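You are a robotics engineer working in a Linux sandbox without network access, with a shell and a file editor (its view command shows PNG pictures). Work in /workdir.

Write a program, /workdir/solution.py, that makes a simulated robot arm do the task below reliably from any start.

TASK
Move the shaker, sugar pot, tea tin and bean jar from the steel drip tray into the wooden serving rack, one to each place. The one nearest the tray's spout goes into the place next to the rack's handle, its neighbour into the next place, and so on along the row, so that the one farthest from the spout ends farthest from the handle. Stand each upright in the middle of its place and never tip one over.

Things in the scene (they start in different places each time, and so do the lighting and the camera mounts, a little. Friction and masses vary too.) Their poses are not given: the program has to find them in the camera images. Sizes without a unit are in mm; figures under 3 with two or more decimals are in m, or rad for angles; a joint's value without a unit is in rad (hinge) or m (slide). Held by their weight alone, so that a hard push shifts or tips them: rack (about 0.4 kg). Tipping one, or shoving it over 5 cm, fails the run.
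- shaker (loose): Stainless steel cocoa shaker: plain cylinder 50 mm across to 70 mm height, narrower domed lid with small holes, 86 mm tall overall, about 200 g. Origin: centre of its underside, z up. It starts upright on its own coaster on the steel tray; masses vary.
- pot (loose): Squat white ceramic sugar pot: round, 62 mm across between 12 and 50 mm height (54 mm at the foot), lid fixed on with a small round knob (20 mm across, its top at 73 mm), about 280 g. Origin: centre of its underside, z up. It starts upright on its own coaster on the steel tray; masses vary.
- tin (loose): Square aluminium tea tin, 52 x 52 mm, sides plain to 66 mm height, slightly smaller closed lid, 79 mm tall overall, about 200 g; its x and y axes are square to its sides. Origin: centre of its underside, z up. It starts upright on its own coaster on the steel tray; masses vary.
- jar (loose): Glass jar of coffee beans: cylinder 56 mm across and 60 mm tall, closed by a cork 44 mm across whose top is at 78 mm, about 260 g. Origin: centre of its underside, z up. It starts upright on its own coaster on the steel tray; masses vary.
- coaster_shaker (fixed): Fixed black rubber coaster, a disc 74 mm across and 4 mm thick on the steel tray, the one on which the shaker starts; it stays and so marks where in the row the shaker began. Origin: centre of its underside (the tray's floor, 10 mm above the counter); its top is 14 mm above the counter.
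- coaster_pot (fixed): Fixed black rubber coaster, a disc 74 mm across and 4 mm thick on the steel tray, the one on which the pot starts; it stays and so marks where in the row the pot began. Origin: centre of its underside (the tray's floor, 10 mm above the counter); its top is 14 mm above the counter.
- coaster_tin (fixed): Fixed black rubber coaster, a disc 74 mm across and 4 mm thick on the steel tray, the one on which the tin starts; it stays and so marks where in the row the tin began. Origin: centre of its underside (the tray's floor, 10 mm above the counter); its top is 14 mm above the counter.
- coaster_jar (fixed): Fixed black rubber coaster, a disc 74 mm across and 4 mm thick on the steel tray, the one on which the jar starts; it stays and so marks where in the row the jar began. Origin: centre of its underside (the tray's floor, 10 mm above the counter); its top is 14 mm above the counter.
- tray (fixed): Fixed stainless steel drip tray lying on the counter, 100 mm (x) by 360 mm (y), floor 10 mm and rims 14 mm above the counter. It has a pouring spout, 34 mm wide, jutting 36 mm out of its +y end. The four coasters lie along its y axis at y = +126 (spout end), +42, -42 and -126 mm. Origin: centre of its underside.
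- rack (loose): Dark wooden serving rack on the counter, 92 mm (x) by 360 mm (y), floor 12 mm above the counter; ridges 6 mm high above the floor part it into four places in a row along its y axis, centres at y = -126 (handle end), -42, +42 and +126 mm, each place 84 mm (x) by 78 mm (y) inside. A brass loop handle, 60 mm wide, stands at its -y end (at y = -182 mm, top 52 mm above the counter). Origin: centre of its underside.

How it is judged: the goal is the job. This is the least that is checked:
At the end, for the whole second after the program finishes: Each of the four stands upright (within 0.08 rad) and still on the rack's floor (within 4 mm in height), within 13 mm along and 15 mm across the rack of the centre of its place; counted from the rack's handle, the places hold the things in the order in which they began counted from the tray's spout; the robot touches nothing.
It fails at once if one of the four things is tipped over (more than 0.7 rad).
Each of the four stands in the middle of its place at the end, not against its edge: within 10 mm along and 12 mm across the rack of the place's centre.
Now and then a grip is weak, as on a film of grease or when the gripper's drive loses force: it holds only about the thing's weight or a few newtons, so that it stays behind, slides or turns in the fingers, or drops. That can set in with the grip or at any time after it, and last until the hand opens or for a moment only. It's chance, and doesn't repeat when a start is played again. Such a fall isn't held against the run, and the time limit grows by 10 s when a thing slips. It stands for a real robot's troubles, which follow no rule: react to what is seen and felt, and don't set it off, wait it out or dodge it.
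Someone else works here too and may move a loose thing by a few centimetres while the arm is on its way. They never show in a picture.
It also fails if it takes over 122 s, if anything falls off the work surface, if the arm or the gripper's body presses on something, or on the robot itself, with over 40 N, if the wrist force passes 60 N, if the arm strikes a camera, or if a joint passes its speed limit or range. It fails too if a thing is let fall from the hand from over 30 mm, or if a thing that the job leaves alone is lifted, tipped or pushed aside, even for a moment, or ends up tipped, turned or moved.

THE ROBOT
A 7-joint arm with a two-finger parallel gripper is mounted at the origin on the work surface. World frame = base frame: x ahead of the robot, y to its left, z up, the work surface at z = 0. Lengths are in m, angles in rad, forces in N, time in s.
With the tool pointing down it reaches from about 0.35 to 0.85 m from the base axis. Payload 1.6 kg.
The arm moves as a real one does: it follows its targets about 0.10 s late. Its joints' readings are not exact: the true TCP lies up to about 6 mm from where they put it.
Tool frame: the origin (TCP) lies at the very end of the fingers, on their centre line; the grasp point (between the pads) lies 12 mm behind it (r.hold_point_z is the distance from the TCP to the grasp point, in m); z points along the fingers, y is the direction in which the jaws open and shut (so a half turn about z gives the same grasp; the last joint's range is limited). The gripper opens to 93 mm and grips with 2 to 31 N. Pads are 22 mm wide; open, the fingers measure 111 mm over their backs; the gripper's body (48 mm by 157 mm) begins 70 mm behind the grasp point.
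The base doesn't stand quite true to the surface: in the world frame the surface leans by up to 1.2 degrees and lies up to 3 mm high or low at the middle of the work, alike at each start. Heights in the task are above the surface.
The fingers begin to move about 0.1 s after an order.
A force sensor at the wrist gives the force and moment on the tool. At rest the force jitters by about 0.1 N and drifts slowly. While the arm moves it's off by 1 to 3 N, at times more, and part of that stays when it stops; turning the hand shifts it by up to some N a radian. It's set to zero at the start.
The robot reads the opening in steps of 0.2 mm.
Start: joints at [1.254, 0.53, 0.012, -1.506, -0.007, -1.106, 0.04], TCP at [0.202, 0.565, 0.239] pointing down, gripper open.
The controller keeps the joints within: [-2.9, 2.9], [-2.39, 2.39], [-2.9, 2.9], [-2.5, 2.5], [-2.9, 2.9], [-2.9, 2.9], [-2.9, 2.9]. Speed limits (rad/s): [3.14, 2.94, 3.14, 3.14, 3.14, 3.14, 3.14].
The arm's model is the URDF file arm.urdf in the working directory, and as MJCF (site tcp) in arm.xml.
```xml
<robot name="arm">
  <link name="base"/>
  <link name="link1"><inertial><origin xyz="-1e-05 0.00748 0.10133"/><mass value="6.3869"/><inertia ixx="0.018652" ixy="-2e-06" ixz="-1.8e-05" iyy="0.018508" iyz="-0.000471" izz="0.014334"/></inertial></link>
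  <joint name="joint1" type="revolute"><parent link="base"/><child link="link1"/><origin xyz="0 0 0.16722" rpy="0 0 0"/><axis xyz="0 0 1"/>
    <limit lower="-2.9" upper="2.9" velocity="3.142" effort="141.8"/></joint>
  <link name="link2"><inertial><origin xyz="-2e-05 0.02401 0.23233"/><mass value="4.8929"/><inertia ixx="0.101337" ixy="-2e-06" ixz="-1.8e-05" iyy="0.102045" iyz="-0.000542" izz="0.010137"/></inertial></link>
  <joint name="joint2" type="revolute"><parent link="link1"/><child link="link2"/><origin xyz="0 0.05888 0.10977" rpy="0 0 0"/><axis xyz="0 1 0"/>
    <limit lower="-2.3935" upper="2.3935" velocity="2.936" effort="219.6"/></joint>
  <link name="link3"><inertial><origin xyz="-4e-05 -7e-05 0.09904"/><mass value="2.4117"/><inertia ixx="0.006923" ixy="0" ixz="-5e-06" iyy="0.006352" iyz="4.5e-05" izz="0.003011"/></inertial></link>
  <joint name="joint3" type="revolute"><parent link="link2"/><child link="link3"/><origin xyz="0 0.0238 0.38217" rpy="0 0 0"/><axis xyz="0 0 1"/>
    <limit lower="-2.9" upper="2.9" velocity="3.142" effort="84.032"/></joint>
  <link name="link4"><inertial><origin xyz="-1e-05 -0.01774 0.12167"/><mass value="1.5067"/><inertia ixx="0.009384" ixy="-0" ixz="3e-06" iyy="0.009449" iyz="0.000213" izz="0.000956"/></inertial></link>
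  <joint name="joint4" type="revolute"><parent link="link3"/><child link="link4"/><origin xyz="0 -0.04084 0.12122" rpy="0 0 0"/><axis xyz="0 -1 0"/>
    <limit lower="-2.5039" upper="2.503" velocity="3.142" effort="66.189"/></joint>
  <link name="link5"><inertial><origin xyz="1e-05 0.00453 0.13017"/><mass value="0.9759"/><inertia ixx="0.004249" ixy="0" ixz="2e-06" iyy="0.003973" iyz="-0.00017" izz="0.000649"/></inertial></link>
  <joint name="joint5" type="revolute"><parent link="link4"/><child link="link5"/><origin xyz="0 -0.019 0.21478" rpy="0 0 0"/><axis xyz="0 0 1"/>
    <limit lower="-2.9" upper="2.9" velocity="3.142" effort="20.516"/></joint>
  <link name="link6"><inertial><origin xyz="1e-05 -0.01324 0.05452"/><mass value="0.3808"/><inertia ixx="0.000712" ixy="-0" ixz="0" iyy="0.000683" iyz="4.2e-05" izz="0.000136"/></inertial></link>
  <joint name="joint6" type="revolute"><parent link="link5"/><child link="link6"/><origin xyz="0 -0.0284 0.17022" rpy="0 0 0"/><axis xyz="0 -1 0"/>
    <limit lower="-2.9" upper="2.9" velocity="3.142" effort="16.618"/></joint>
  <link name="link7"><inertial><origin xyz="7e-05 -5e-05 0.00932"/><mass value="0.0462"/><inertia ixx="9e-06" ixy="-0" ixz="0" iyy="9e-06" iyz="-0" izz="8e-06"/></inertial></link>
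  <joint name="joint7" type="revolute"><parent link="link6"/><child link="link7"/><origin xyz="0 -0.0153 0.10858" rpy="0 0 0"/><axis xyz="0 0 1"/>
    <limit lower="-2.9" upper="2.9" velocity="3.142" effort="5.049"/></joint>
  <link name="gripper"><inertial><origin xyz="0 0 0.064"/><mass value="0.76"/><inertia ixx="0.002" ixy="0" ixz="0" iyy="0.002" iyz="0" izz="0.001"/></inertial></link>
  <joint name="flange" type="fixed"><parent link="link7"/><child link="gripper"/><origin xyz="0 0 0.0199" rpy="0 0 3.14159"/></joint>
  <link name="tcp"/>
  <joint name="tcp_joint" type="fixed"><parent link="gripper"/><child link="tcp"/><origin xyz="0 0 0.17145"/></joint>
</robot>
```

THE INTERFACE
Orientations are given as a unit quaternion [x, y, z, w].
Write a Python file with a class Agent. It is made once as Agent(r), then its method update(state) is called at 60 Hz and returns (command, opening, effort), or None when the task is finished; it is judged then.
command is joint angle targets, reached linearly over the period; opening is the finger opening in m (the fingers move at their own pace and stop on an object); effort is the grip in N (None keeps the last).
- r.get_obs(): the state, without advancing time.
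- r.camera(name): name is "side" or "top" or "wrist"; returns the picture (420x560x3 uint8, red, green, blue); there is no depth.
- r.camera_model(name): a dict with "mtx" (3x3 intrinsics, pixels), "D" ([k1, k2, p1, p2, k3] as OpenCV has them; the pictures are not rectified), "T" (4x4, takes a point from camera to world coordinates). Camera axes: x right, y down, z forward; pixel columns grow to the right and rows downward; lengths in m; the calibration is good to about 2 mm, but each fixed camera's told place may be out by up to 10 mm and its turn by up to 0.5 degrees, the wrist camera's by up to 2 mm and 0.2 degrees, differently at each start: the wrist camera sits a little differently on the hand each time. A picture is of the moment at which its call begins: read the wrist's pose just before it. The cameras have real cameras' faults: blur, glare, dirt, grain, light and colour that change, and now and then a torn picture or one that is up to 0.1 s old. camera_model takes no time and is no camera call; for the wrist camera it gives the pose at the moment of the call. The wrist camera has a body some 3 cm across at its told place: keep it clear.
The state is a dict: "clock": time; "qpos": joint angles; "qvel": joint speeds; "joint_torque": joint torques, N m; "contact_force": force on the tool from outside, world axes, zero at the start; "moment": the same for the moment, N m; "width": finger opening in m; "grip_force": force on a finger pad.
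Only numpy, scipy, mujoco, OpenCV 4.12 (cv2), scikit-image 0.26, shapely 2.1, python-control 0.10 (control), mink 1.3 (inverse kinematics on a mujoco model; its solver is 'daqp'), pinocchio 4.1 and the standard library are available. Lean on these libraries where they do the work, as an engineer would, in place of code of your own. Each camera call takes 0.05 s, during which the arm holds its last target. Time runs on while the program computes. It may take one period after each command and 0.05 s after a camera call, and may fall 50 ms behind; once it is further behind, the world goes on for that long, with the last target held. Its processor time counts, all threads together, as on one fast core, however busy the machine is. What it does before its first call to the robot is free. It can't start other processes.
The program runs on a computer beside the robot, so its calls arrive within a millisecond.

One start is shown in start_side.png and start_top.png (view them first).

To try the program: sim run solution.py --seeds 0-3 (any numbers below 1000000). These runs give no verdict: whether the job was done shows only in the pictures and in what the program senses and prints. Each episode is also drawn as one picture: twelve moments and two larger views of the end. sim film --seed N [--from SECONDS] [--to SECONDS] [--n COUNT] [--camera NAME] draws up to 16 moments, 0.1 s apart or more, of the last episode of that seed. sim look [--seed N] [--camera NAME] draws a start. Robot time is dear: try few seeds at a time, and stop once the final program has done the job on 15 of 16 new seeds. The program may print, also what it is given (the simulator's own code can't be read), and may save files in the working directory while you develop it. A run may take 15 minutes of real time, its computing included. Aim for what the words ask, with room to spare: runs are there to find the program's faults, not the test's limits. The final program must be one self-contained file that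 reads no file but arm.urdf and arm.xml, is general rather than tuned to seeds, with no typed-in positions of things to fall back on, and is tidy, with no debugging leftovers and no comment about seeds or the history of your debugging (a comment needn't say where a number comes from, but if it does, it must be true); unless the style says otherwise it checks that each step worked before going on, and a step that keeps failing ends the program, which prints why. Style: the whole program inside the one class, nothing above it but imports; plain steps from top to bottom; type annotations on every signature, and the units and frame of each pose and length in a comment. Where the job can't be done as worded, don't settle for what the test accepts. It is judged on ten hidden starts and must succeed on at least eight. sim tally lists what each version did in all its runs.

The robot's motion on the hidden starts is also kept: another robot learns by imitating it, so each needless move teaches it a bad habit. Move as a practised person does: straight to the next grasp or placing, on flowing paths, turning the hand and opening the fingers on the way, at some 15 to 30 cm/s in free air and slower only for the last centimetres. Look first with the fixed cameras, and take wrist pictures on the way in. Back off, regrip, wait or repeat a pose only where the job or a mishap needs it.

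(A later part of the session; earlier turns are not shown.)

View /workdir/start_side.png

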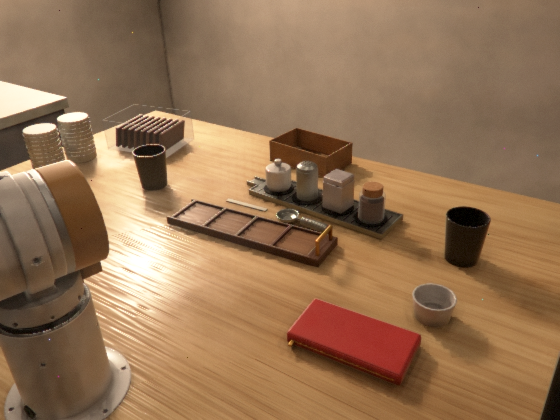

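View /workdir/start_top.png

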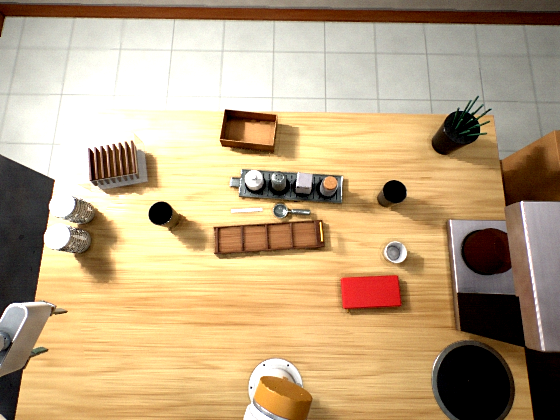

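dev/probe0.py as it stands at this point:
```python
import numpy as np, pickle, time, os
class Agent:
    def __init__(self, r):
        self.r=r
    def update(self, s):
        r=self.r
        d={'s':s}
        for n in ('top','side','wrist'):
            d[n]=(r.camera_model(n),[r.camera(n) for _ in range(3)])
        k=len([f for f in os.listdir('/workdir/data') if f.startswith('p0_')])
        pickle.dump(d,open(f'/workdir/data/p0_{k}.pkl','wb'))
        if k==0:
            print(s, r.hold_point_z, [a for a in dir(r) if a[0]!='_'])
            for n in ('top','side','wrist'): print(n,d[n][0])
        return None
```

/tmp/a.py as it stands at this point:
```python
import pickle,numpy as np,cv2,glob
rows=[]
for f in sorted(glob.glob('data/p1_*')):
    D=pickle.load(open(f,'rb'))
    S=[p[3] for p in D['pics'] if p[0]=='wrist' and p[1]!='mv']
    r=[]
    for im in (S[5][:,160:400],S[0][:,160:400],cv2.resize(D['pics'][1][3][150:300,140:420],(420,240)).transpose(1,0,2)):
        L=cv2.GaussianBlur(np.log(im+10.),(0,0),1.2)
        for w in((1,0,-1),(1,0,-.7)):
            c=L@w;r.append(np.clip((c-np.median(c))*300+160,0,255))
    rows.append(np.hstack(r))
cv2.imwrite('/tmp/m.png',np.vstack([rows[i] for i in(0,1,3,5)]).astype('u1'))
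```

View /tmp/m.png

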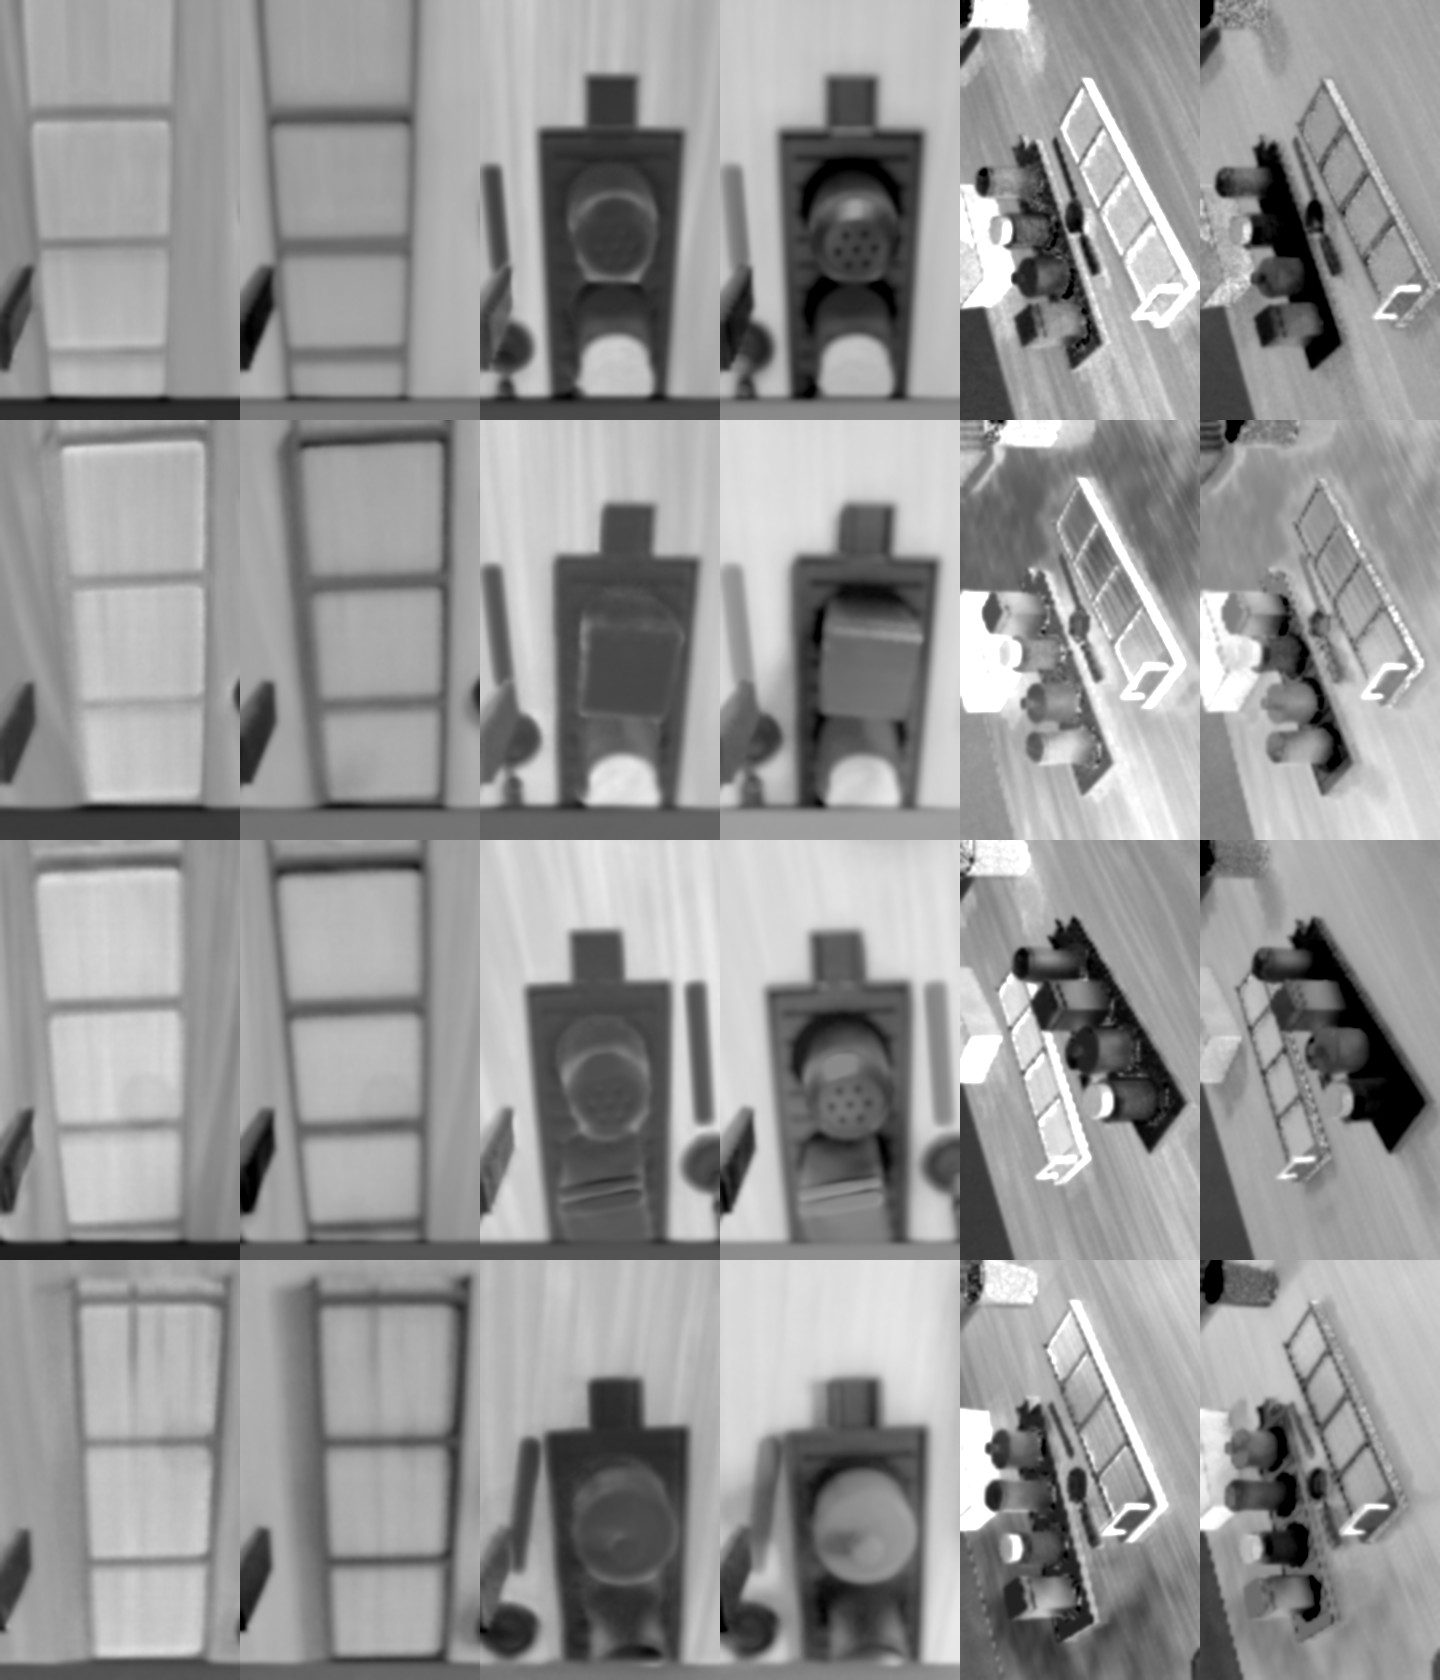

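```bash
cd /workdir; cat > solution.py <<'E'
from collections import deque
from collections.abc import Generator, Sequence
from types import SimpleNamespace
from typing import Any

import cv2
import mink
import mujoco
import numpy as np
from scipy.optimize import linear_sum_assignment


class Agent:
    """Moves four things from the drip tray into the serving rack, spout end to handle end.

    Lengths are in m, angles in rad, forces in N, times in s. A "pose" is [x, y, z, yaw] in the
    world frame: for a thing, the tray or the rack it is the centre of the underside; for the hand,
    which always points down, it is the TCP and the heading of the tool's x axis. "Own frame" is
    the frame that such a pose defines, z up. Steps are generators that yield once a period.
    """

    PERIOD = 1 / 60  # s
    ROW = (-0.126, -0.042, 0.042, 0.126)  # m, y of the coasters and of the places, own frame
    COASTER_TOP = 0.014  # m above the counter
    RACK_FLOOR = 0.012  # m above the counter
    RIDGE_TOP = 0.018  # m above the counter
    # Outline of each thing from foot to top: (half width, height) in m, own frame.
    PROFILE = {
        "shaker": ((0.025, 0.0), (0.025, 0.070), (0.022, 0.079), (0.016, 0.086)),
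        "pot": ((0.027, 0.0), (0.031, 0.012), (0.031, 0.050), (0.010, 0.073)),
        "tin": ((0.026, 0.0), (0.026, 0.066), (0.0245, 0.079)),
        "jar": ((0.028, 0.0), (0.028, 0.060), (0.022, 0.078)),
    }
    GRASP_HEIGHT = {"shaker": 0.050, "pot": 0.038, "tin": 0.048, "jar": 0.045}  # m, own frame
    TURN = {"shaker": np.pi / 6, "pot": 0.0, "tin": np.pi / 4, "jar": 0.0}  # rad, yaw to search
    # Weights on log(red, green, blue) in which a model's inside is brighter than its outside.
    CONTRAST = {
        ("wrist", "rack"): (1.5, 0.0, -1.35), ("top", "rack"): (1.0, 0.0, 0.0),
        ("side", "rack"): (1.0, 0.0, 0.0), ("wrist", "tray"): (-1.0, 0.0, 1.0),
        ("top", "tray"): (-1.0, 0.0, 0.7), ("wrist", "jar"): (1.0, 0.0, -0.9),
        ("wrist", "pot"): (0.0, 0.0, 1.0),
    }
    GOOD_MATCH = 0.4  # least edge score, out of 1, that counts as seen

    HOVER = 0.130  # m, TCP above the counter when the empty hand passes over the things
    CARRY = 0.042  # m, underside of a carried thing above the counter
    FREE_SPEED = 0.27  # m/s
    CARRY_SPEED = 0.21  # m/s
    NEAR_SPEED = 0.14  # m/s
    TOUCH_SPEED = 0.022  # m/s
    GRIP = 25.0  # N
    FULL_OPENING = 0.093  # m
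    LOOK_EVERY = 0.2  # s
    TOLERANCE = np.array([0.008, 0.007])  # m, across and along the rack, from a place's centre
    TRIES = 5

    def __init__(self, r: Any) -> None:
        cv2.setNumThreads(1)
        self.r = r
        model = mujoco.MjModel.from_xml_path("arm.xml")
        self.measured = mink.Configuration(model)
        self.commanded = mink.Configuration(model)
        self.tcp_task = mink.FrameTask("tcp", "site", position_cost=1.0, orientation_cost=0.5)
        self.elbow_task = mink.PostureTask(model, cost=np.array([0, 0, 0.05, 0, 0, 0, 0]))
        self.elbow_task.set_target(np.zeros(model.nq))
        self.limits = [mink.ConfigurationLimit(model)]
        self.window = np.hanning(26)[1:-1] / np.hanning(26).sum()
        self.lenses: dict[str, tuple] = {}
        self.history: deque = deque(maxlen=30)  # (time, hand pose, force in world axes)
        self.opening = self.FULL_OPENING  # m
        self.obstacles: list[np.ndarray] = []  # poses that the hand steers round
        self.speed = self.FREE_SPEED  # m/s
        self.about_to_look = False
        self.looked_at = 0.0  # s
        self.tare = np.zeros(3)  # N, world axes: the reading with an empty hand
        self.steps = self.job()

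    def update(self, state: dict) -> tuple[np.ndarray, float, float] | None:
        self.sense(state)
        try:
            next(self.steps)
        except StopIteration:
            return None
        except RuntimeError as reason:
            print(f"Stopped at {self.now:.1f} s: {reason}")
            return None
        return self.joint_targets(), self.opening, self.GRIP

    # ------------------------------------------------------------------ the job

    def job(self) -> Generator[None, None, None]:
        self.commanded.update(self.state["qpos"])
        self.halt()
        yield from self.survey()
        for thing in self.things:
            yield from self.transfer(thing)
        for _ in range(self.TRIES):
            strays = yield from self.find_strays()
            for thing in strays:
                yield from self.transfer(thing)
            if not strays:
                yield from self.settle()
                print("Done: " + ", ".join(t.kind for t in self.things) + " from the handle on.")
                return
        raise RuntimeError("the things do not stay in their places")

    def survey(self) -> Generator[None, None, None]:
        """Finds the tray, the rack and the order of the things with the fixed cameras."""
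        for _ in range(self.TRIES):
            top = yield from self.look("top")
            side = yield from self.look("side")
            if self.read_scene(top, side):
                return
        raise RuntimeError("the tray and the rack were not found in the overhead picture")

    def transfer(self, thing: SimpleNamespace) -> Generator[None, None, None]:
        """Brings one thing to its place, taking it up again after a mishap."""
        caged = False
        for _ in range(self.TRIES):
            if not caged:
                reached = yield from self.reach(thing)
                if thing.placed:
                    return
            if not reached:
                trouble = "was in the way of the fingers"
            elif not (yield from self.grip(thing)):
                trouble = "was not gripped squarely"
            elif not ((yield from self.carry(thing)) and (yield from self.set_down(thing))):
                trouble = "slipped"
            else:
                trouble = "is off the middle of its place"
            caged = trouble == "slipped" and (yield from self.slide_down(thing))
            if not caged:
                yield from self.let_go(thing)
                if thing.placed:
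                    return
            print(f"{self.now:.1f} s: the {thing.kind} {trouble}")
        raise RuntimeError(f"after {self.TRIES} tries the {thing.kind} {trouble}")

    def reach(self, thing: SimpleNamespace) -> Generator[None, None, bool]:
        """Flies over the thing and comes down round it, correcting the aim by wrist pictures."""
        self.opening = min(self.width_of(thing) + 0.036, self.FULL_OPENING)
        sure = descending = False
        misses = 0
        while True:
            grasp = self.grasp_pose(thing)
            hover = self.tray[2] + self.HOVER  # m, world z
            aside = np.linalg.norm(grasp[:2] - self.lead[:2])  # m
            descending = aside < 0.012 if descending else sure and aside < 0.002
            if descending:
                self.head_for(grasp, self.NEAR_SPEED)
            elif self.lead[2] < hover - 0.012:
                self.head_for(self.at_height(self.lead, hover), self.FREE_SPEED)
            else:
                self.head_for(self.at_height(grasp, hover), self.FREE_SPEED)
            gap = self.hand[:3] - grasp[:3]  # m, world axes
            if descending and gap[2] < 0.006:
                self.tare = self.mean_force(0.15)
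                return True
            if descending and self.mean_force(0.04)[2] - self.mean_force(0.5)[2] > 5.0:
                self.halt()
                return False
            if self.look_due() and np.linalg.norm(gap[:2]) < 0.14 and gap[2] > 0.02:
                picture = yield from self.look("wrist")
                self.register(picture)
                overhead = np.linalg.norm(gap[:2]) < 0.02
                seen, sure = self.track_thing(picture, thing, 0.045 + 0.02 * min(misses, 4))
                misses = 0 if sure else misses + overhead
                if misses > 12:
                    raise RuntimeError(f"the {thing.kind} is not to be seen standing upright")
                if sure and thing.doubted and self.check_place(picture, thing):
                    return True
            else:
                yield

    def grip(self, thing: SimpleNamespace) -> Generator[None, None, bool]:
        """Closes the fingers; true if they stop at the thing's width."""
        self.opening = 0.0
        began, widths = self.now, deque(maxlen=4)
        while self.now - began < 1.5:
            yield
            widths.append(self.state["width"])
            pressing = self.state["grip_force"] > 0.6 * self.GRIP or self.now - began > 0.7
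            if pressing and len(widths) == widths.maxlen and np.ptp(widths) < 0.0005:
                break
        thing.gripped_width = self.state["width"]  # m
        thing.in_hand = self.relative(self.hand, thing.pose)  # pose in the hand's own frame
        thing.in_hand[1] = 0.0
        return abs(thing.gripped_width - self.width_of(thing)) < 0.005

    def carry(self, thing: SimpleNamespace) -> Generator[None, None, bool]:
        """Lifts the thing a little and takes it low, round the others, to above its place."""
        start = self.hand[2]  # m, world z
        self.head_for(self.at_height(self.lead, self.release_pose(thing, self.CARRY)[2]),
                      self.NEAR_SPEED)
        while self.hand[2] - start < (0.003 if self.load() > 1.2 else 0.012):
            yield
        sure, misses = False, 0
        while True:
            above = self.release_pose(thing, self.CARRY)
            self.head_for(above, self.CARRY_SPEED, [t.pose for t in self.things if t is not thing])
            if self.grip_troubled(thing):
                if not (yield from self.still_held(thing)):
                    return False
            elif sure and np.linalg.norm(above[:2] - self.lead[:2]) < 0.002:
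                return True
            elif self.look_due() and self.hand[2] - start > 0.010:
                picture = yield from self.look("wrist")
                if not self.track_held(picture, thing) and not (yield from self.still_held(thing)):
                    return False
                away = np.linalg.norm(above[:2] - self.hand[:2])  # m
                sure = self.track_rack(picture) and away < 0.10
                misses = 0 if sure else misses + (away < 0.01)
                if misses > 12:
                    raise RuntimeError("the rack is not to be seen under the hand")
            else:
                yield

    def still_held(self, thing: SimpleNamespace) -> Generator[None, None, bool]:
        """Stops after a sign of slipping; true if the thing still hangs in the fingers."""
        self.halt()
        yield from self.wait(0.3)
        picture = yield from self.look("wrist")
        self.track_held(picture, thing)
        thing.gripped_width = self.state["width"]
        if self.load() < 1.0 or abs(thing.gripped_width - self.width_of(thing)) > 0.005:
            return False
        return True

    def set_down(self, thing: SimpleNamespace) -> Generator[None, None, bool]:
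        """Lowers the thing until the wrist feels the rack take its weight."""
        hanging = None  # N, world z: the reading while the thing hangs free
        while True:
            floor = self.release_pose(thing, self.RACK_FLOOR)
            gap = self.hand[2] - floor[2]  # m
            aside = np.linalg.norm(floor[:2] - self.lead[:2])  # m
            if aside > 0.008:
                if not (yield from self.carry(thing)):
                    return False
            elif self.lead[2] > floor[2] + 0.0061:
                self.head_for(self.at_height(floor, floor[2] + 0.006), 0.6 * self.NEAR_SPEED)
            else:
                self.head_for(self.at_height(floor, floor[2] - 0.020), self.TOUCH_SPEED)
            if hanging is None or gap > 0.016:
                hanging = self.mean_force(0.3)[2]
            if self.mean_force(0.04)[2] - hanging > (2.0 if gap < 0.012 else 4.0) or gap < -0.012:
                self.halt()
                thing.pose = self.compose(self.hand, thing.in_hand)
                return True
            if self.look_due() and gap > 0.012:
                picture = yield from self.look("wrist")
                self.track_held(picture, thing)
                self.track_rack(picture)
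            else:
                yield

    def slide_down(self, thing: SimpleNamespace) -> Generator[None, None, bool]:
        """Eases the fingers off a thing that slid onto something, and takes it lower again."""
        yield from self.open_to(self.width_of(thing) + 0.010)
        for _ in range(3):
            picture = yield from self.look("wrist")
            _, sure = self.track_thing(picture, thing, 0.045, 0.015)
            if sure:
                break
        offset = self.relative(self.hand, self.grasp_pose(thing))  # hand's own frame
        if not sure or abs(offset[1]) > 0.005 or abs(offset[0]) > 0.02 or abs(offset[3]) > 0.2:
            return False
        self.head_for(self.grasp_pose(thing), 0.6 * self.NEAR_SPEED)
        while np.linalg.norm(self.hand[:3] - self.goal[:3]) > 0.003:
            if self.mean_force(0.04)[2] - self.tare[2] > 6.0:
                self.halt()
                return False
            yield
        self.tare = self.mean_force(0.1)
        return True

    def let_go(self, thing: SimpleNamespace) -> Generator[None, None, None]:
        """Opens, rises straight off the thing and checks on the way up where it stands."""
        yield from self.open_to(min(self.width_of(thing) + 0.036, self.FULL_OPENING))
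        start = self.hand[2]  # m, world z
        self.head_for(self.at_height(self.lead, self.tray[2] + self.HOVER), self.FREE_SPEED)
        while self.lead[2] < self.goal[2]:
            yield
        for _ in range(3):
            picture = yield from self.look("wrist")
            if self.check_place(picture, thing):
                return
            yield from self.wait(0.1)

    def find_strays(self) -> Generator[None, None, list[SimpleNamespace]]:
        """The things that two side pictures in a row show off their places."""
        strays = self.things
        for _ in range(2):
            picture = yield from self.look("side")
            bodies = [self.body(t) for t in self.things]
            rack, score = self.fit(picture, "rack", self.rack, 0.04, 0.06, 0.0, bodies)
            offsets = []  # m, across and along the rack
            for thing in self.things:
                guess = self.compose(rack, self.relative(self.rack, thing.pose))
                pose, _ = self.fit(picture, thing.kind, guess, 0.035, 0.0, 0.0)
                offsets.append(self.relative(rack, pose)[:2] - (0.0, thing.place))
                yield
            off = [t for t, o in zip(self.things, offsets) if np.any(abs(o) > self.TOLERANCE + 0.003)]
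            strays = [t for t in off if any(t is s for s in strays) and not t.doubted]
            if not strays:
                break
        for thing in strays:
            thing.placed, thing.doubted = False, True
        return strays

    # ------------------------------------------------------------------ where the hand belongs

    def width_of(self, thing: SimpleNamespace) -> float:
        return 2 * max(half for half, _ in self.PROFILE[thing.kind])  # m

    def grasp_pose(self, thing: SimpleNamespace) -> np.ndarray:
        """Hand pose that grips the thing with the jaws across its row."""
        row = min(self.tray, self.rack, key=lambda p: abs(self.relative(p, thing.pose)[0]))
        yaw = self.nearest(row[3] + np.pi / 2, self.lead[3], np.pi)
        if thing.kind == "tin":
            yaw = self.nearest(thing.pose[3], yaw, np.pi / 2)
        height = thing.pose[2] + self.GRASP_HEIGHT[thing.kind] - self.r.hold_point_z  # m, world z
        return np.array([*thing.pose[:2], height, yaw])

    def release_pose(self, thing: SimpleNamespace, height: float) -> np.ndarray:
        """Hand pose that holds the thing over its place, `height` m above the counter."""
        centre = self.compose(self.rack, (0.0, thing.place, height, np.pi / 2))
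        centre[3] = self.nearest(centre[3], self.lead[3], np.pi)
        return self.compose(centre, (*-thing.in_hand[:3], 0.0))

    # ------------------------------------------------------------------ feeling

    def sense(self, state: dict) -> None:
        self.state, self.now = state, state["clock"]
        self.measured.update(state["qpos"])
        self.tool = self.measured.get_transform_frame_to_world("tcp", "site").as_matrix()
        yaw = np.arctan2(self.tool[1, 0], self.tool[0, 0])
        if self.history:
            yaw = self.nearest(yaw, self.hand[3], 2 * np.pi)
        self.hand = np.array([*self.tool[:3, 3], yaw])
        self.history.append((self.now, self.hand, np.array(state["contact_force"])))

    def mean_force(self, span: float) -> np.ndarray:
        """Wrist force in N, world axes, over the last `span` s."""
        return np.mean([force for time, _, force in self.history if time >= self.now - span], axis=0)

    def load(self) -> float:
        """Weight in N that hangs on the hand."""
        return self.tare[2] - self.mean_force(0.12)[2]

    def grip_troubled(self, thing: SimpleNamespace) -> bool:
        dragging = np.linalg.norm(self.mean_force(0.06)[:2] - self.tare[:2]) > 5.0
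        return dragging or self.load() < 0.5 or abs(self.state["width"] - thing.gripped_width) > 0.002

    # ------------------------------------------------------------------ moving

    def head_for(self, goal: np.ndarray, speed: float, obstacles: Sequence[np.ndarray] = ()) -> None:
        """Sends the hand to a pose at `speed` m/s, round the things at the poses `obstacles`."""
        self.goal, self.speed, self.obstacles = goal, speed, list(obstacles)

    def halt(self) -> None:
        """Holds the hand where it is now."""
        self.goal, self.lead = self.hand.copy(), self.hand.copy()
        self.trail = deque([self.lead] * len(self.window), maxlen=len(self.window))
        self.moved_at = self.now - self.PERIOD

    def wait(self, span: float) -> Generator[None, None, None]:
        end = self.now + span  # s
        while self.now < end:
            yield

    def settle(self) -> Generator[None, None, None]:
        while np.linalg.norm(self.hand[:3] - self.goal[:3]) > 0.003:
            yield

    def open_to(self, opening: float) -> Generator[None, None, None]:
        """Opens to `opening` m and returns as soon as the pads have let go."""
        self.opening = opening
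        began, free = self.now, min(self.state["width"] + 0.003, opening - 0.002)  # s, m
        while self.state["width"] < free:
            if self.now - began > 2.0:
                raise RuntimeError("the fingers do not open")
            yield

    def joint_targets(self) -> np.ndarray:
        """A lead pose runs to the goal at an even speed; the hand follows its smoothed trail."""
        for _ in range(min(round((self.now - self.moved_at) / self.PERIOD), 6)):
            way = self.goal - self.lead
            length = max(np.linalg.norm(way[:3]), 0.2 * abs(way[3]), 1e-9)  # m
            way[:2] = self.steer(way[:2])
            step = self.speed * self.PERIOD  # m
            self.lead = self.goal.copy() if length <= step else self.lead + way * step / length
            self.trail.append(self.lead)
        self.moved_at = self.now
        trail = np.array(self.trail)
        pose = self.window @ trail
        if self.about_to_look:  # the target stands still during a picture: aim at the middle of that
            pose = pose + 1.5 * self.window[1:] @ np.diff(trail, axis=0)
        target = np.eye(4)  # tool frame to world frame
        target[:3, :3], target[:3, 3] = self.rotation(pose[3]) * (1, -1, -1), pose[:3]
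        self.tcp_task.set_target(mink.SE3.from_matrix(target))
        for _ in range(2):
            change = mink.solve_ik(self.commanded, [self.tcp_task, self.elbow_task], 1.0, "daqp",
                                   damping=1e-6, limits=self.limits)
            self.commanded.integrate_inplace(change, 1.0)
        return self.commanded.q

    def steer(self, way: np.ndarray) -> np.ndarray:
        """Bends `way` (m, world xy) to the tangent of any keep-out ellipse that it would cross."""
        squeeze = np.diag([1.0, 0.8]) @ self.rotation(self.lead[3])[:2, :2].T  # wider at the fingers
        ahead = squeeze @ way
        heading = np.arctan2(ahead[1], ahead[0])
        centres = [squeeze @ (pose[:2] - self.lead[:2]) for pose in self.obstacles]
        for centre in sorted(centres, key=np.linalg.norm):
            radius = min(0.082, np.linalg.norm(ahead - centre) - 0.004)  # m
            distance, bearing = np.linalg.norm(centre), np.arctan2(centre[1], centre[0])
            blocked = np.arcsin(np.clip(radius / distance, 0.0, 1.0))  # rad, half angle
            off = self.nearest(heading - bearing, 0.0, 2 * np.pi)
            if abs(off) < blocked and ahead @ ahead > distance**2 - radius**2:
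                heading = bearing + np.copysign(blocked, off)
        bent = np.linalg.solve(squeeze, (np.cos(heading), np.sin(heading)))
        return bent * np.linalg.norm(way) / np.linalg.norm(bent)

    # ------------------------------------------------------------------ keeping track

    def read_scene(self, top: SimpleNamespace, side: SimpleNamespace) -> bool:
        """Sets the tray, the rack and the things, listed from the spout on."""
        tray, rack = self.search_counter(top)
        spout = [self.colour(top, self.place_points(tray, self.ring(0.008, 0.010, 8)[0] + (0, y, 0)))
                 @ self.CONTRAST["top", "tray"] for y in (0.198, -0.198)]
        tray[3] += np.pi * (spout[1] > spout[0])
        tray, tray_score = self.fit(top, "tray", tray, 0.012, 0.06, 0.0)
        rack, rack_score = self.fit(top, "rack", rack, 0.012, 0.06, 0.0)
        rack_from_side, _ = self.fit(side, "rack", rack, 0.035, 0.02, 0.0)
        brass = np.zeros(2)
        for picture, pose in ((top, rack), (side, rack_from_side)):
            for end, y in enumerate((-0.182, 0.182)):
                bars = [self.line((-0.025, y + dy, 0.049), (0.025, y + dy, 0.049), 8)[0]
                        for dy in np.linspace(-0.006, 0.006, 5)]
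                brass[end] += max(self.colour(picture, self.place_points(pose, bar)) @ (0.5, 0.5, -1)
                                  for bar in bars)
        rack[3] += np.pi * (brass[1] > brass[0])
        self.tray, self.rack, self.registered = tray, rack, False

        coasters = [self.compose(tray, (0.0, y, self.COASTER_TOP, 0.0)) for y in self.ROW[::-1]]
        kinds = list(self.PROFILE)
        fits = [[self.fit(top, kind, pose, 0.008, self.TURN[kind] * (kind == "tin"), 0.0)
                 for kind in kinds] for pose in coasters]
        likeness = np.array([[score for _, score in row] for row in fits])
        lids = np.array([self.colour(top, self.place_points(pose, self.ring(0.012, 0.072, 12)[0]))
                         for pose in coasters])
        likeness[:, kinds.index("jar")] += lids @ (1.0, 0.0, -1.0)
        likeness[:, kinds.index("pot")] += 0.5 * lids.mean(axis=1)
        likeness[:, kinds.index("shaker")] -= 0.5 * lids.mean(axis=1)
        _, order = linear_sum_assignment(likeness, maximize=True)
        self.things = [SimpleNamespace(kind=kinds[k], pose=fits[i][k][0], place=self.ROW[i],
                                       placed=False, doubted=False) for i, k in enumerate(order)]
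        self.dbg = (spout, brass, likeness, tray_score, rack_score)
        return min(tray_score, rack_score) > self.GOOD_MATCH

    def register(self, picture: SimpleNamespace) -> None:
        """Takes the overhead camera's error out of all poses, going by the fixed tray."""
        if self.registered:
            return
        tray, score = self.fit(picture, "tray", self.tray, 0.04, 0.02, 0.005)
        if score > 0.6:
            spout = self.place_points(tray, (0, 0.15, 0)) - self.place_points(self.tray, (0, 0.15, 0))
            self.registered = np.linalg.norm(spout) < 0.004
            for pose in (self.tray, self.rack, *(t.pose for t in self.things)):
                pose[:3] += spout

    def absorb(self, picture: SimpleNamespace, known: np.ndarray, seen: np.ndarray) -> bool:
        """Moves the pose `known` towards the pose `seen`; true if the two agreed."""
        change = seen - known
        agreed = np.linalg.norm(change[:2]) < 0.006
        if np.linalg.norm(change[:3]) > 0.004:  # leave out what an old picture would explain
            travel = picture.travel
            change[:3] -= travel * np.clip(change[:3] @ travel / (travel @ travel + 1e-9), 0.0, 1.0)
        known += change * (0.6 if agreed else np.array([1.0, 1.0, 0.6, 1.0]))
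        return agreed

    def track_thing(self, picture: SimpleNamespace, thing: SimpleNamespace, reach: float,
                    rise: float = 0.004) -> tuple[bool, bool]:
        """Looks for a standing thing within `reach` m sideways and about `rise` m in height."""
        pose, score = self.fit(picture, thing.kind, thing.pose, reach, self.TURN[thing.kind], rise)
        seen = score > self.GOOD_MATCH
        return seen, seen and self.absorb(picture, thing.pose, pose)

    def track_rack(self, picture: SimpleNamespace) -> bool:
        """Updates the rack and what stands in it; true if it is where it was expected."""
        bodies = [self.body(t) for t in self.things]
        pose, score = self.fit(picture, "rack", self.rack, 0.045, 0.1, 0.004, bodies)
        if score < self.GOOD_MATCH:
            return False
        before = self.rack.copy()
        agreed = self.absorb(picture, self.rack, pose)
        for thing in self.things:
            if thing.placed:
                thing.pose = self.compose(self.rack, self.relative(before, thing.pose))
        return agreed

    def track_held(self, picture: SimpleNamespace, thing: SimpleNamespace) -> bool:
        """Updates where the thing sits in the hand; false if it has slid or is gone."""
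        guess = self.compose(picture.hand, thing.in_hand)
        pose, score = self.fit(picture, thing.kind, guess, 0.006, 0.0, 0.004, sink=0.05)
        thing.pose = guess
        if score < self.GOOD_MATCH:
            return False
        change = self.relative(picture.hand, pose) - thing.in_hand
        steady = change[2] > -0.008
        thing.in_hand += change * (0.6 if steady else 1.0)
        thing.pose = self.compose(picture.hand, thing.in_hand)
        return steady

    def check_place(self, picture: SimpleNamespace, thing: SimpleNamespace) -> bool:
        """Measures the thing against the rack in one picture, and notes if it is in its place."""
        pose, score = self.fit(picture, thing.kind, thing.pose, 0.03, self.TURN[thing.kind], 0.006)
        if score < self.GOOD_MATCH:
            return False
        self.absorb(picture, thing.pose, pose)
        bodies = [self.body(t) for t in self.things]
        rack, score = self.fit(picture, "rack", self.rack, 0.03, 0.06, 0.006, bodies)
        offset = self.relative(rack, pose)[:2] - (0.0, thing.place)  # m, across and along the rack
        self.dbg = offset
        thing.placed = bool(score > self.GOOD_MATCH and np.all(abs(offset) < self.TOLERANCE))
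        return thing.placed

    # ------------------------------------------------------------------ pictures

    def look_due(self) -> bool:
        return self.now - self.looked_at >= self.LOOK_EVERY

    def look(self, camera: str) -> Generator[None, None, SimpleNamespace]:
        self.about_to_look = True
        yield
        self.about_to_look = False
        self.looked_at = self.now
        lens = self.r.camera_model(camera)
        picture = self.develop(camera, lens, self.r.camera(camera))
        self.sense(self.r.get_obs())
        return picture

    def develop(self, camera: str, lens: dict, image: np.ndarray) -> SimpleNamespace:
        """Rectifies a picture, finds its edges and masks the gripper out."""
        if camera not in self.lenses:
            self.lenses[camera] = cv2.initUndistortRectifyMap(
                lens["mtx"], lens["D"], None, lens["mtx"], image.shape[1::-1], cv2.CV_16SC2)
        image = cv2.remap(image, *self.lenses[camera], cv2.INTER_LINEAR, None, cv2.BORDER_REPLICATE)
        log = cv2.LUT(image, np.log(np.arange(256, dtype=np.float32) + 15))
        log = cv2.GaussianBlur(log, (0, 0), 1.2 if camera == "wrist" else 0.7)
        earlier = next(hand for time, hand, _ in self.history if time >= self.now - 0.12)
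        picture = SimpleNamespace(
            camera=camera, log=log, hand=self.hand,
            eye=lens["T"][:3, 3],  # m, world frame
            matrix=lens["mtx"] @ np.linalg.inv(lens["T"])[:3],  # world frame to pixels
            travel=(self.hand - earlier)[:3],  # m, world axes: how far an old picture may be out
            dx=cv2.Sobel(log, -1, 1, 0, scale=1 / 8), dy=cv2.Sobel(log, -1, 0, 1, scale=1 / 8),
            faint=0.012 if camera == "wrist" else 0.04,  # slope of the log per pixel
            clear=cv2.copyMakeBorder(np.ones(np.subtract(image.shape[:2], 8), np.uint8),
                                     4, 4, 4, 4, cv2.BORDER_CONSTANT))
        half = self.state["width"] / 2  # m
        parts = [self.box((-0.024, 0.024), (-0.08, 0.08), (0.083, 0.12))]  # m, hand's own frame
        for side in (-1, 1):
            parts.append(self.box((-0.012, 0.012), (side * (half - 0.001), side * (half + 0.011)),
                                  (-0.001, 0.08)))
            parts.append(self.box((-0.014, 0.014), (side * half, side * 0.08), (0.064, 0.08)))
        for part in parts:
            self.blank(picture, picture.clear, self.place_points(self.hand, part))
        return picture

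    def project(self, picture: SimpleNamespace, points: np.ndarray) -> np.ndarray:
        """Pixels of points given in m in the world frame."""
        rays = points @ picture.matrix[:, :3].T + picture.matrix[:, 3]
        return (rays[..., :2] / np.maximum(rays[..., 2:], 0.01)).astype(np.float32)

    def blank(self, picture: SimpleNamespace, mask: np.ndarray, points: np.ndarray) -> None:
        """Clears `mask` behind the convex body with the corners `points` (m, world frame)."""
        pixels = self.project(picture, points).clip(-3000, 3000).round().astype(np.int32)
        cv2.fillConvexPoly(mask, cv2.convexHull(pixels), 0)

    def colour(self, picture: SimpleNamespace, points: np.ndarray) -> np.ndarray:
        """Mean log(red, green, blue) at points given in m in the world frame."""
        pixels = self.project(picture, points)[None]
        return cv2.remap(picture.log, pixels, None, cv2.INTER_LINEAR)[0].mean(axis=0)

    def search_counter(self, top: SimpleNamespace) -> tuple[np.ndarray, np.ndarray]:
        """Rough poses of the tray and the rack, up to a half turn, anywhere before the robot."""
        cell = 0.005  # m
        xs, ys = np.arange(0.12, 1.02, cell), np.arange(-0.65, 0.65, cell)  # m, world frame
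        ground = np.stack(np.broadcast_arrays(xs[:, None], ys, self.COASTER_TOP), axis=-1)
        plan = cv2.remap(top.log, self.project(top, ground), None, cv2.INTER_LINEAR, None,
                         cv2.BORDER_REPLICATE)
        layers = {kind: plan @ np.float32(self.CONTRAST["top", kind]) for kind in ("tray", "rack")}
        half = 42  # cells
        span = np.arange(-half, half + 1) * cell  # m
        patch = np.stack(np.broadcast_arrays(span[:, None], span, 0.0), axis=-1)
        best = {kind: (-np.inf, np.zeros(4)) for kind in layers}
        for yaw in np.radians(np.arange(-90, 90, 6)):
            x, y, _ = np.abs(patch @ self.rotation(yaw)).transpose(2, 0, 1)  # m, own frame
            frame = np.float32((x < 0.066) & (y < 0.2))
            floors = (x < 0.040) & (abs(y % 0.084 - 0.042) < 0.038) & (y < 0.165)
            patterns = {"tray": 1.0 * ((x < 0.05) & (y < 0.18)),
                        "rack": 0.6 * floors - 1.0 * ((x < 0.047) & (y < 0.182))}
            for kind, layer in layers.items():
                pattern = np.float32(patterns[kind] - patterns[kind][frame > 0].mean()) * frame
                mean, square = (cv2.matchTemplate(a, frame / frame.sum(), cv2.TM_CCORR)
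                                for a in (layer, layer * layer))
                match = cv2.matchTemplate(layer, pattern / np.linalg.norm(pattern), cv2.TM_CCORR)
                match /= np.sqrt(np.maximum(square - mean**2, 1e-3) * frame.sum())
                _, score, _, (column, row) = cv2.minMaxLoc(match)
                if score > best[kind][0]:
                    best[kind] = score, np.array([xs[row + half], ys[column + half], 0.0, yaw])
        return best["tray"][1], best["rack"][1]

    def fit(self, picture: SimpleNamespace, kind: str, guess: np.ndarray, reach: float, turn: float,
            rise: float, bodies: Sequence[np.ndarray] = (), sink: float = 0.0
            ) -> tuple[np.ndarray, float]:
        """The pose at which a model's edges best match the picture, and a score up to 1.

        Searches `reach` m sideways, `sink` m downwards and `turn` rad in yaw from the pose `guess`,
        then refines with a height prior of `rise` m. What lies behind `bodies` (corners in m,
        world frame) is left out.
        """
        clear = picture.clear.copy()
        for body in bodies:
            self.blank(picture, clear, body)
        contrast = self.CONTRAST.get((picture.camera, kind))
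        if contrast:
            dx, dy = (cv2.transform(d, np.float32([contrast])) for d in (picture.dx, picture.dy))
            scale = clear / np.sqrt(dx * dx + dy * dy + picture.faint**2)
            field = cv2.merge([dx * scale, dy * scale, np.float32(clear)])
        else:  # the sign of the edges is unknown: compare doubled angles
            dx, dy = picture.dx, picture.dy
            xx, yy, xy = (cv2.transform(d, np.full((1, 3), 1 / 3)) for d in (dx * dx, dy * dy, dx * dy))
            scale = clear / (xx + yy + picture.faint**2)
            field = cv2.merge([(xx - yy) * scale, 2 * xy * scale, np.float32(clear)])
        long = kind in ("tray", "rack")

        def scores(pose: np.ndarray, shifts: np.ndarray) -> np.ndarray:
            points, _, normals = self.edges_in(picture, kind, pose)
            if not contrast:
                normals = np.stack([normals[:, 0]**2 - normals[:, 1]**2, 2 * normals.prod(axis=1)], 1)
            rays = np.float32(points @ picture.matrix[:, :3].T + picture.matrix[:, 3])
            moves = np.float32(shifts @ picture.matrix[:, :3].T)
            u, v, depth = (moves[:, k, None] + rays[:, k] for k in range(3))
            found = cv2.remap(field, u / depth, v / depth, cv2.INTER_NEAREST)
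            agreement = found[..., 0] @ normals[:, 0] + found[..., 1] @ normals[:, 1]
            return agreement / np.maximum(found[..., 2].sum(axis=1), (0.15 if long else 0.7) * len(points))

        sideways = self.steps_within(reach, 0.002)
        shifts = np.stack(np.meshgrid(sideways, sideways, -np.arange(0, sink + 1e-6, 0.002)), -1)
        shifts = shifts[np.hypot(shifts[..., 0], shifts[..., 1]) <= reach + 1e-6]  # m, world axes
        remoteness = 1.5 * np.linalg.norm(shifts, axis=1)
        pivot = self.lookout(picture, guess) if long else guess
        best, pose = -np.inf, guess
        for angle in self.steps_within(turn, 0.033 if long else 0.17):
            turned = self.compose(pivot + (0, 0, 0, angle), self.relative(pivot, guess))
            rating = scores(turned, shifts) - remoteness
            if rating.max() > best:
                best, pose = rating.max(), turned + (*shifts[rating.argmax()], 0.0)

        anchor = pose.copy()
        prior = np.diag(np.array([0.02, 0.02, max(rise, 1e-4), 0.2 if turn else 1e-4]) ** -2.0)
        for radius in (4, 3, 3, 2, 2):  # pixels
            points, pixels, normals = self.edges_in(picture, kind, pose)
            offsets = np.arange(-radius, radius + 0.1, 0.5, dtype=np.float32)
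            across = pixels[:, None] + offsets[:, None] * normals[:, None]
            slope = sum(np.atleast_3d(cv2.remap(d, across, None, cv2.INTER_LINEAR))
                        * normals[:, k, None, None] for k, d in enumerate((dx, dy)))
            slope = slope[..., 0].clip(0) if contrast else np.sqrt((slope**2).mean(axis=2))
            error, peak = offsets[slope.argmax(axis=1)], slope.max(axis=1)
            weight = cv2.remap(clear, pixels[None], None, cv2.INTER_NEAREST)[0] * (abs(error) < radius)
            weight = weight * peak**2 / (peak**2 + picture.faint**2) / (1 + (2 * error / radius)**2) / 4
            moves = [*np.eye(3), np.cross((0, 0, 1), points - pose[:3])]
            jacobian = np.stack([((self.project(picture, points + 1e-3 * move) - pixels) * normals)
                                 .sum(axis=1) / 1e-3 for move in moves], axis=1)
            pose = pose + np.linalg.solve(jacobian.T @ (weight[:, None] * jacobian) + prior,
                                          jacobian.T @ (weight * error) + prior @ (anchor - pose))
        return pose, float(scores(pose, np.zeros((1, 3)))[0])

    def lookout(self, picture: SimpleNamespace, pose: np.ndarray) -> np.ndarray:
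        """The pose, on the axis of the tray or the rack at `pose`, that the picture is centred on."""
        along = self.relative(pose, picture.hand)[1] if picture.camera == "wrist" else 0.0  # m
        return self.compose(pose, (0.0, np.clip(along, -0.18, 0.18), 0.0, 0.0))

    # ------------------------------------------------------------------ models

    def edges_in(self, picture: SimpleNamespace, kind: str, pose: np.ndarray
                 ) -> tuple[np.ndarray, np.ndarray, np.ndarray]:
        """A model's edge points (m, world frame), their pixels and their inward image normals."""
        eye = self.relative(pose, np.append(picture.eye, 0.0))[:3]  # m, own frame
        wrist = picture.camera == "wrist"
        if kind == "rack":
            edges = [edge for y in self.ROW
                     for edge in self.rim(eye, 0.042, y - 0.039, y + 0.039, self.RACK_FLOOR,
                                          self.RIDGE_TOP, (8, 10))]
        elif kind == "tray":
            edges = self.rim(eye, 0.05, -0.18, 0.18, self.COASTER_TOP, 0.0, (30, 16))
            edges += self.rim(eye, 0.017, 0.18, 0.216, self.COASTER_TOP, 0.006, (6, 8))[:3]
        elif not wrist:
            edges = [self.outline(picture, pose, self.solid(kind, self.PROFILE[kind]), 48)]
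        elif kind == "jar":
            edges = [self.outline(picture, pose, self.solid(kind, ((0.022, 0.068), (0.022, 0.078))), 64)]
        elif kind == "pot":
            edges = [self.outline(picture, pose, self.solid(kind, self.PROFILE[kind][1:3]), 64),
                     self.ring(0.010, 0.070, 14)]
        elif kind == "tin":
            edges = self.rim(eye, 0.0245, -0.0245, 0.0245, 0.079, 0.079, (16, 16))
        else:
            holes = [np.zeros(3), *self.ring(0.0095, 0.0, 6)[0]]
            points, tangents = self.ring(0.0018, 0.086, 6)
            edges = [(points + hole, tangents) for hole in holes] + [self.ring(0.016, 0.086, 24)]
            edges.append(self.outline(picture, pose, self.solid(kind, self.PROFILE[kind][1:]), 24))
        points, tangents = (np.vstack(part) for part in zip(*edges))
        pixels = self.project(picture, self.place_points(pose, points))
        along = self.project(picture, self.place_points(pose, points + 1e-3 * tangents)) - pixels
        normals = along[:, ::-1] * np.float32([1, -1]) / (np.linalg.norm(along, axis=1)[:, None] + 1e-6)
        return self.place_points(pose, points), pixels, normals

    def rim(self, eye: np.ndarray, half: float, low: float, high: float, from_inside: float,
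            from_outside: float, counts: tuple[int, int]) -> list[tuple[np.ndarray, np.ndarray]]:
        """Sides of the rectangle |x| < half, low < y < high (m, own frame), anticlockwise.

        A side shows at the height `from_inside` if `eye` is on its inner side, else `from_outside`.
        """
        corners = np.array([(half, low), (half, high), (-half, high), (-half, low), (half, low)])
        inside = (eye[0] < half, eye[1] < high, eye[0] > -half, eye[1] > low)
        heights = np.where(inside, from_inside, from_outside)
        return [self.line((*corners[k], z), (*corners[k + 1], z), counts[k % 2])
                for k, z in enumerate(heights)]

    def outline(self, picture: SimpleNamespace, pose: np.ndarray, solid: np.ndarray, count: int
                ) -> tuple[np.ndarray, np.ndarray]:
        """Points and tangents (m, own frame) round the silhouette of a convex solid."""
        pixels = self.project(picture, self.place_points(pose, solid))
        loop = cv2.convexHull(pixels, clockwise=True, returnPoints=False)[:, 0]
        loop = np.append(loop, loop[0])
        run = np.append(0.0, np.cumsum(np.linalg.norm(np.diff(pixels[loop], axis=0), axis=1)))
        index = np.interp((np.arange(count) + 0.5) / count * run[-1], run, np.arange(len(loop)))
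        start = index.astype(int).clip(max=len(loop) - 2)
        sides = np.diff(solid[loop], axis=0)[start]
        points = solid[loop[start]] + (index - start)[:, None] * sides
        return points, sides / np.linalg.norm(sides, axis=1)[:, None]

    def solid(self, kind: str, profile: Sequence[tuple[float, float]]) -> np.ndarray:
        """Corners (m, own frame) of a round or square body with the given profile."""
        if kind == "tin":
            return np.vstack([self.box((-half, half), (-half, half), (z,)) for half, z in profile])
        return np.vstack([self.ring(half, z, 32)[0] for half, z in profile])

    def body(self, thing: SimpleNamespace) -> np.ndarray:
        """Corners (m, world frame) of the thing, with a margin."""
        profile = [(half + 0.003, z) for half, z in self.PROFILE[thing.kind]]
        return self.place_points(thing.pose, self.solid(thing.kind, profile))

    # ------------------------------------------------------------------ geometry

    @staticmethod
    def ring(radius: float, z: float, count: int) -> tuple[np.ndarray, np.ndarray]:
        """Points and tangents (m, own frame) anticlockwise round a level circle."""
        angles = np.arange(count) * 2 * np.pi / count
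        cos, sin, zero = np.cos(angles), np.sin(angles), np.zeros(count)
        return np.stack([radius * cos, radius * sin, zero + z], 1), np.stack([-sin, cos, zero], 1)

    @staticmethod
    def line(start: Sequence[float], end: Sequence[float], count: int) -> tuple[np.ndarray, np.ndarray]:
        """Points and tangents (m, frame of the arguments) along a line, short of its ends."""
        way = np.subtract(end, start)
        points = start + np.outer(np.linspace(0.08, 0.92, count), way)
        return points, np.tile(way / np.linalg.norm(way), (count, 1))

    @staticmethod
    def box(xs: Sequence[float], ys: Sequence[float], zs: Sequence[float]) -> np.ndarray:
        return np.array([(x, y, z) for x in xs for y in ys for z in zs])

    @staticmethod
    def steps_within(limit: float, step: float) -> np.ndarray:
        return np.arange(-round(limit / step), round(limit / step) + 1) * step

    @staticmethod
    def nearest(angle: float, reference: float, period: float) -> float:
        """The angle, give or take whole periods, that is nearest to `reference`."""
        return angle - period * round((angle - reference) / period)

    @staticmethod
    def rotation(yaw: float) -> np.ndarray:
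        cos, sin = np.cos(yaw), np.sin(yaw)
        return np.array([[cos, -sin, 0.0], [sin, cos, 0.0], [0.0, 0.0, 1.0]])

    @staticmethod
    def at_height(pose: np.ndarray, z: float) -> np.ndarray:
        return np.array([pose[0], pose[1], z, pose[3]])  # z in m, world frame

    def place_points(self, pose: np.ndarray, points: np.ndarray | Sequence[float]) -> np.ndarray:
        """Takes points (m) from the own frame of `pose` to the world frame."""
        return np.asarray(points) @ self.rotation(pose[3]).T + pose[:3]

    def compose(self, frame: np.ndarray, local: np.ndarray | Sequence[float]) -> np.ndarray:
        """Takes the pose `local` from the own frame of `frame` to the world frame."""
        return np.append(self.place_points(frame, local[:3]), frame[3] + local[3])

    def relative(self, frame: np.ndarray, pose: np.ndarray) -> np.ndarray:
        """Takes `pose` from the world frame to the own frame of `frame`."""
        return np.append((pose[:3] - frame[:3]) @ self.rotation(frame[3]), pose[3] - frame[3])
E
cat > dev/probe0.py <<'E'
import numpy as np, pickle
class Agent:
    def __init__(self, r): self.r=r
    def update(self, s):
        r=self.r; d={'s':s}
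        for n in ('top','side'): d[n]=(r.camera_model(n),[r.camera(n)])
        k=int(d['top'][1][0].astype(int).sum()%100000);print(k)
        pickle.dump(d,open(f'/workdir/data/p0_{k}.pkl','wb'))
E
sim run dev/probe0.py --seeds 4-23 | grep -v peaks | tr '\n' ' '
cat > dev/t2.py <<'E'
import sys;sys.path.insert(0,'.')
from solution import *
import pickle,glob,time
np.set_printoptions(precision=2,suppress=True,linewidth=200)
tiles=[]
for f in sorted(glob.glob('data/p0_*')):
    D=pickle.load(open(f,'rb'));a=Agent(None);a.sense(D['s']);t=time.time()
    top=a.develop('top',D['top'][0],D['top'][1][0]);side=a.develop('side',D['side'][0],D['side'][1][0])
    ok=a.read_scene(top,side);sp,br,L,ts,rs=a.dbg
    import itertools
    tot=sorted(sum(L[i,k] for i,k in enumerate(p)) for p in itertools.permutations(range(4)))
    print(f,ok,f'{ts:.2f} {rs:.2f} spout {abs(sp[0]-sp[1]):.2f} brass {abs(br[0]-br[1]):.2f} id {tot[-1]-tot[-2]:.2f}',a.tray,a.rack,round(time.time()-t,2))
    im=cv2.resize(D['top'][1][0],None,fx=2.5,fy=2.5,interpolation=cv2.INTER_CUBIC)
    for k,p in [('tray',a.tray),('rack',a.rack)]:
        for u in a.edges_in(top,k,p)[1]:cv2.circle(im,tuple(((u+.5)*2.5).astype(int).tolist()),1,(0,255,0),-1)
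    for th in a.things:
        u=a.project(top,th.pose[:3]+(.09,0,0))*2.5;cv2.putText(im,th.kind[:3],(int(u[0])-14,int(u[1])),0,.55,(0,0,255),2)
    u=a.project(top,a.place_points(a.rack,(0,-.21,0)))*2.5;cv2.circle(im,tuple(u.astype(int).tolist()),5,(255,0,0),-1)
    tiles.append(im[360:690,500:900])
while len(tiles)%4:tiles.append(tiles[0]*0)
cv2.imwrite('/tmp/m.png',np.vstack([np.hstack(tiles[i:i+4]) for i in range(0,len(tiles),4)])[...,::-1])
E
python dev/t2.py
```

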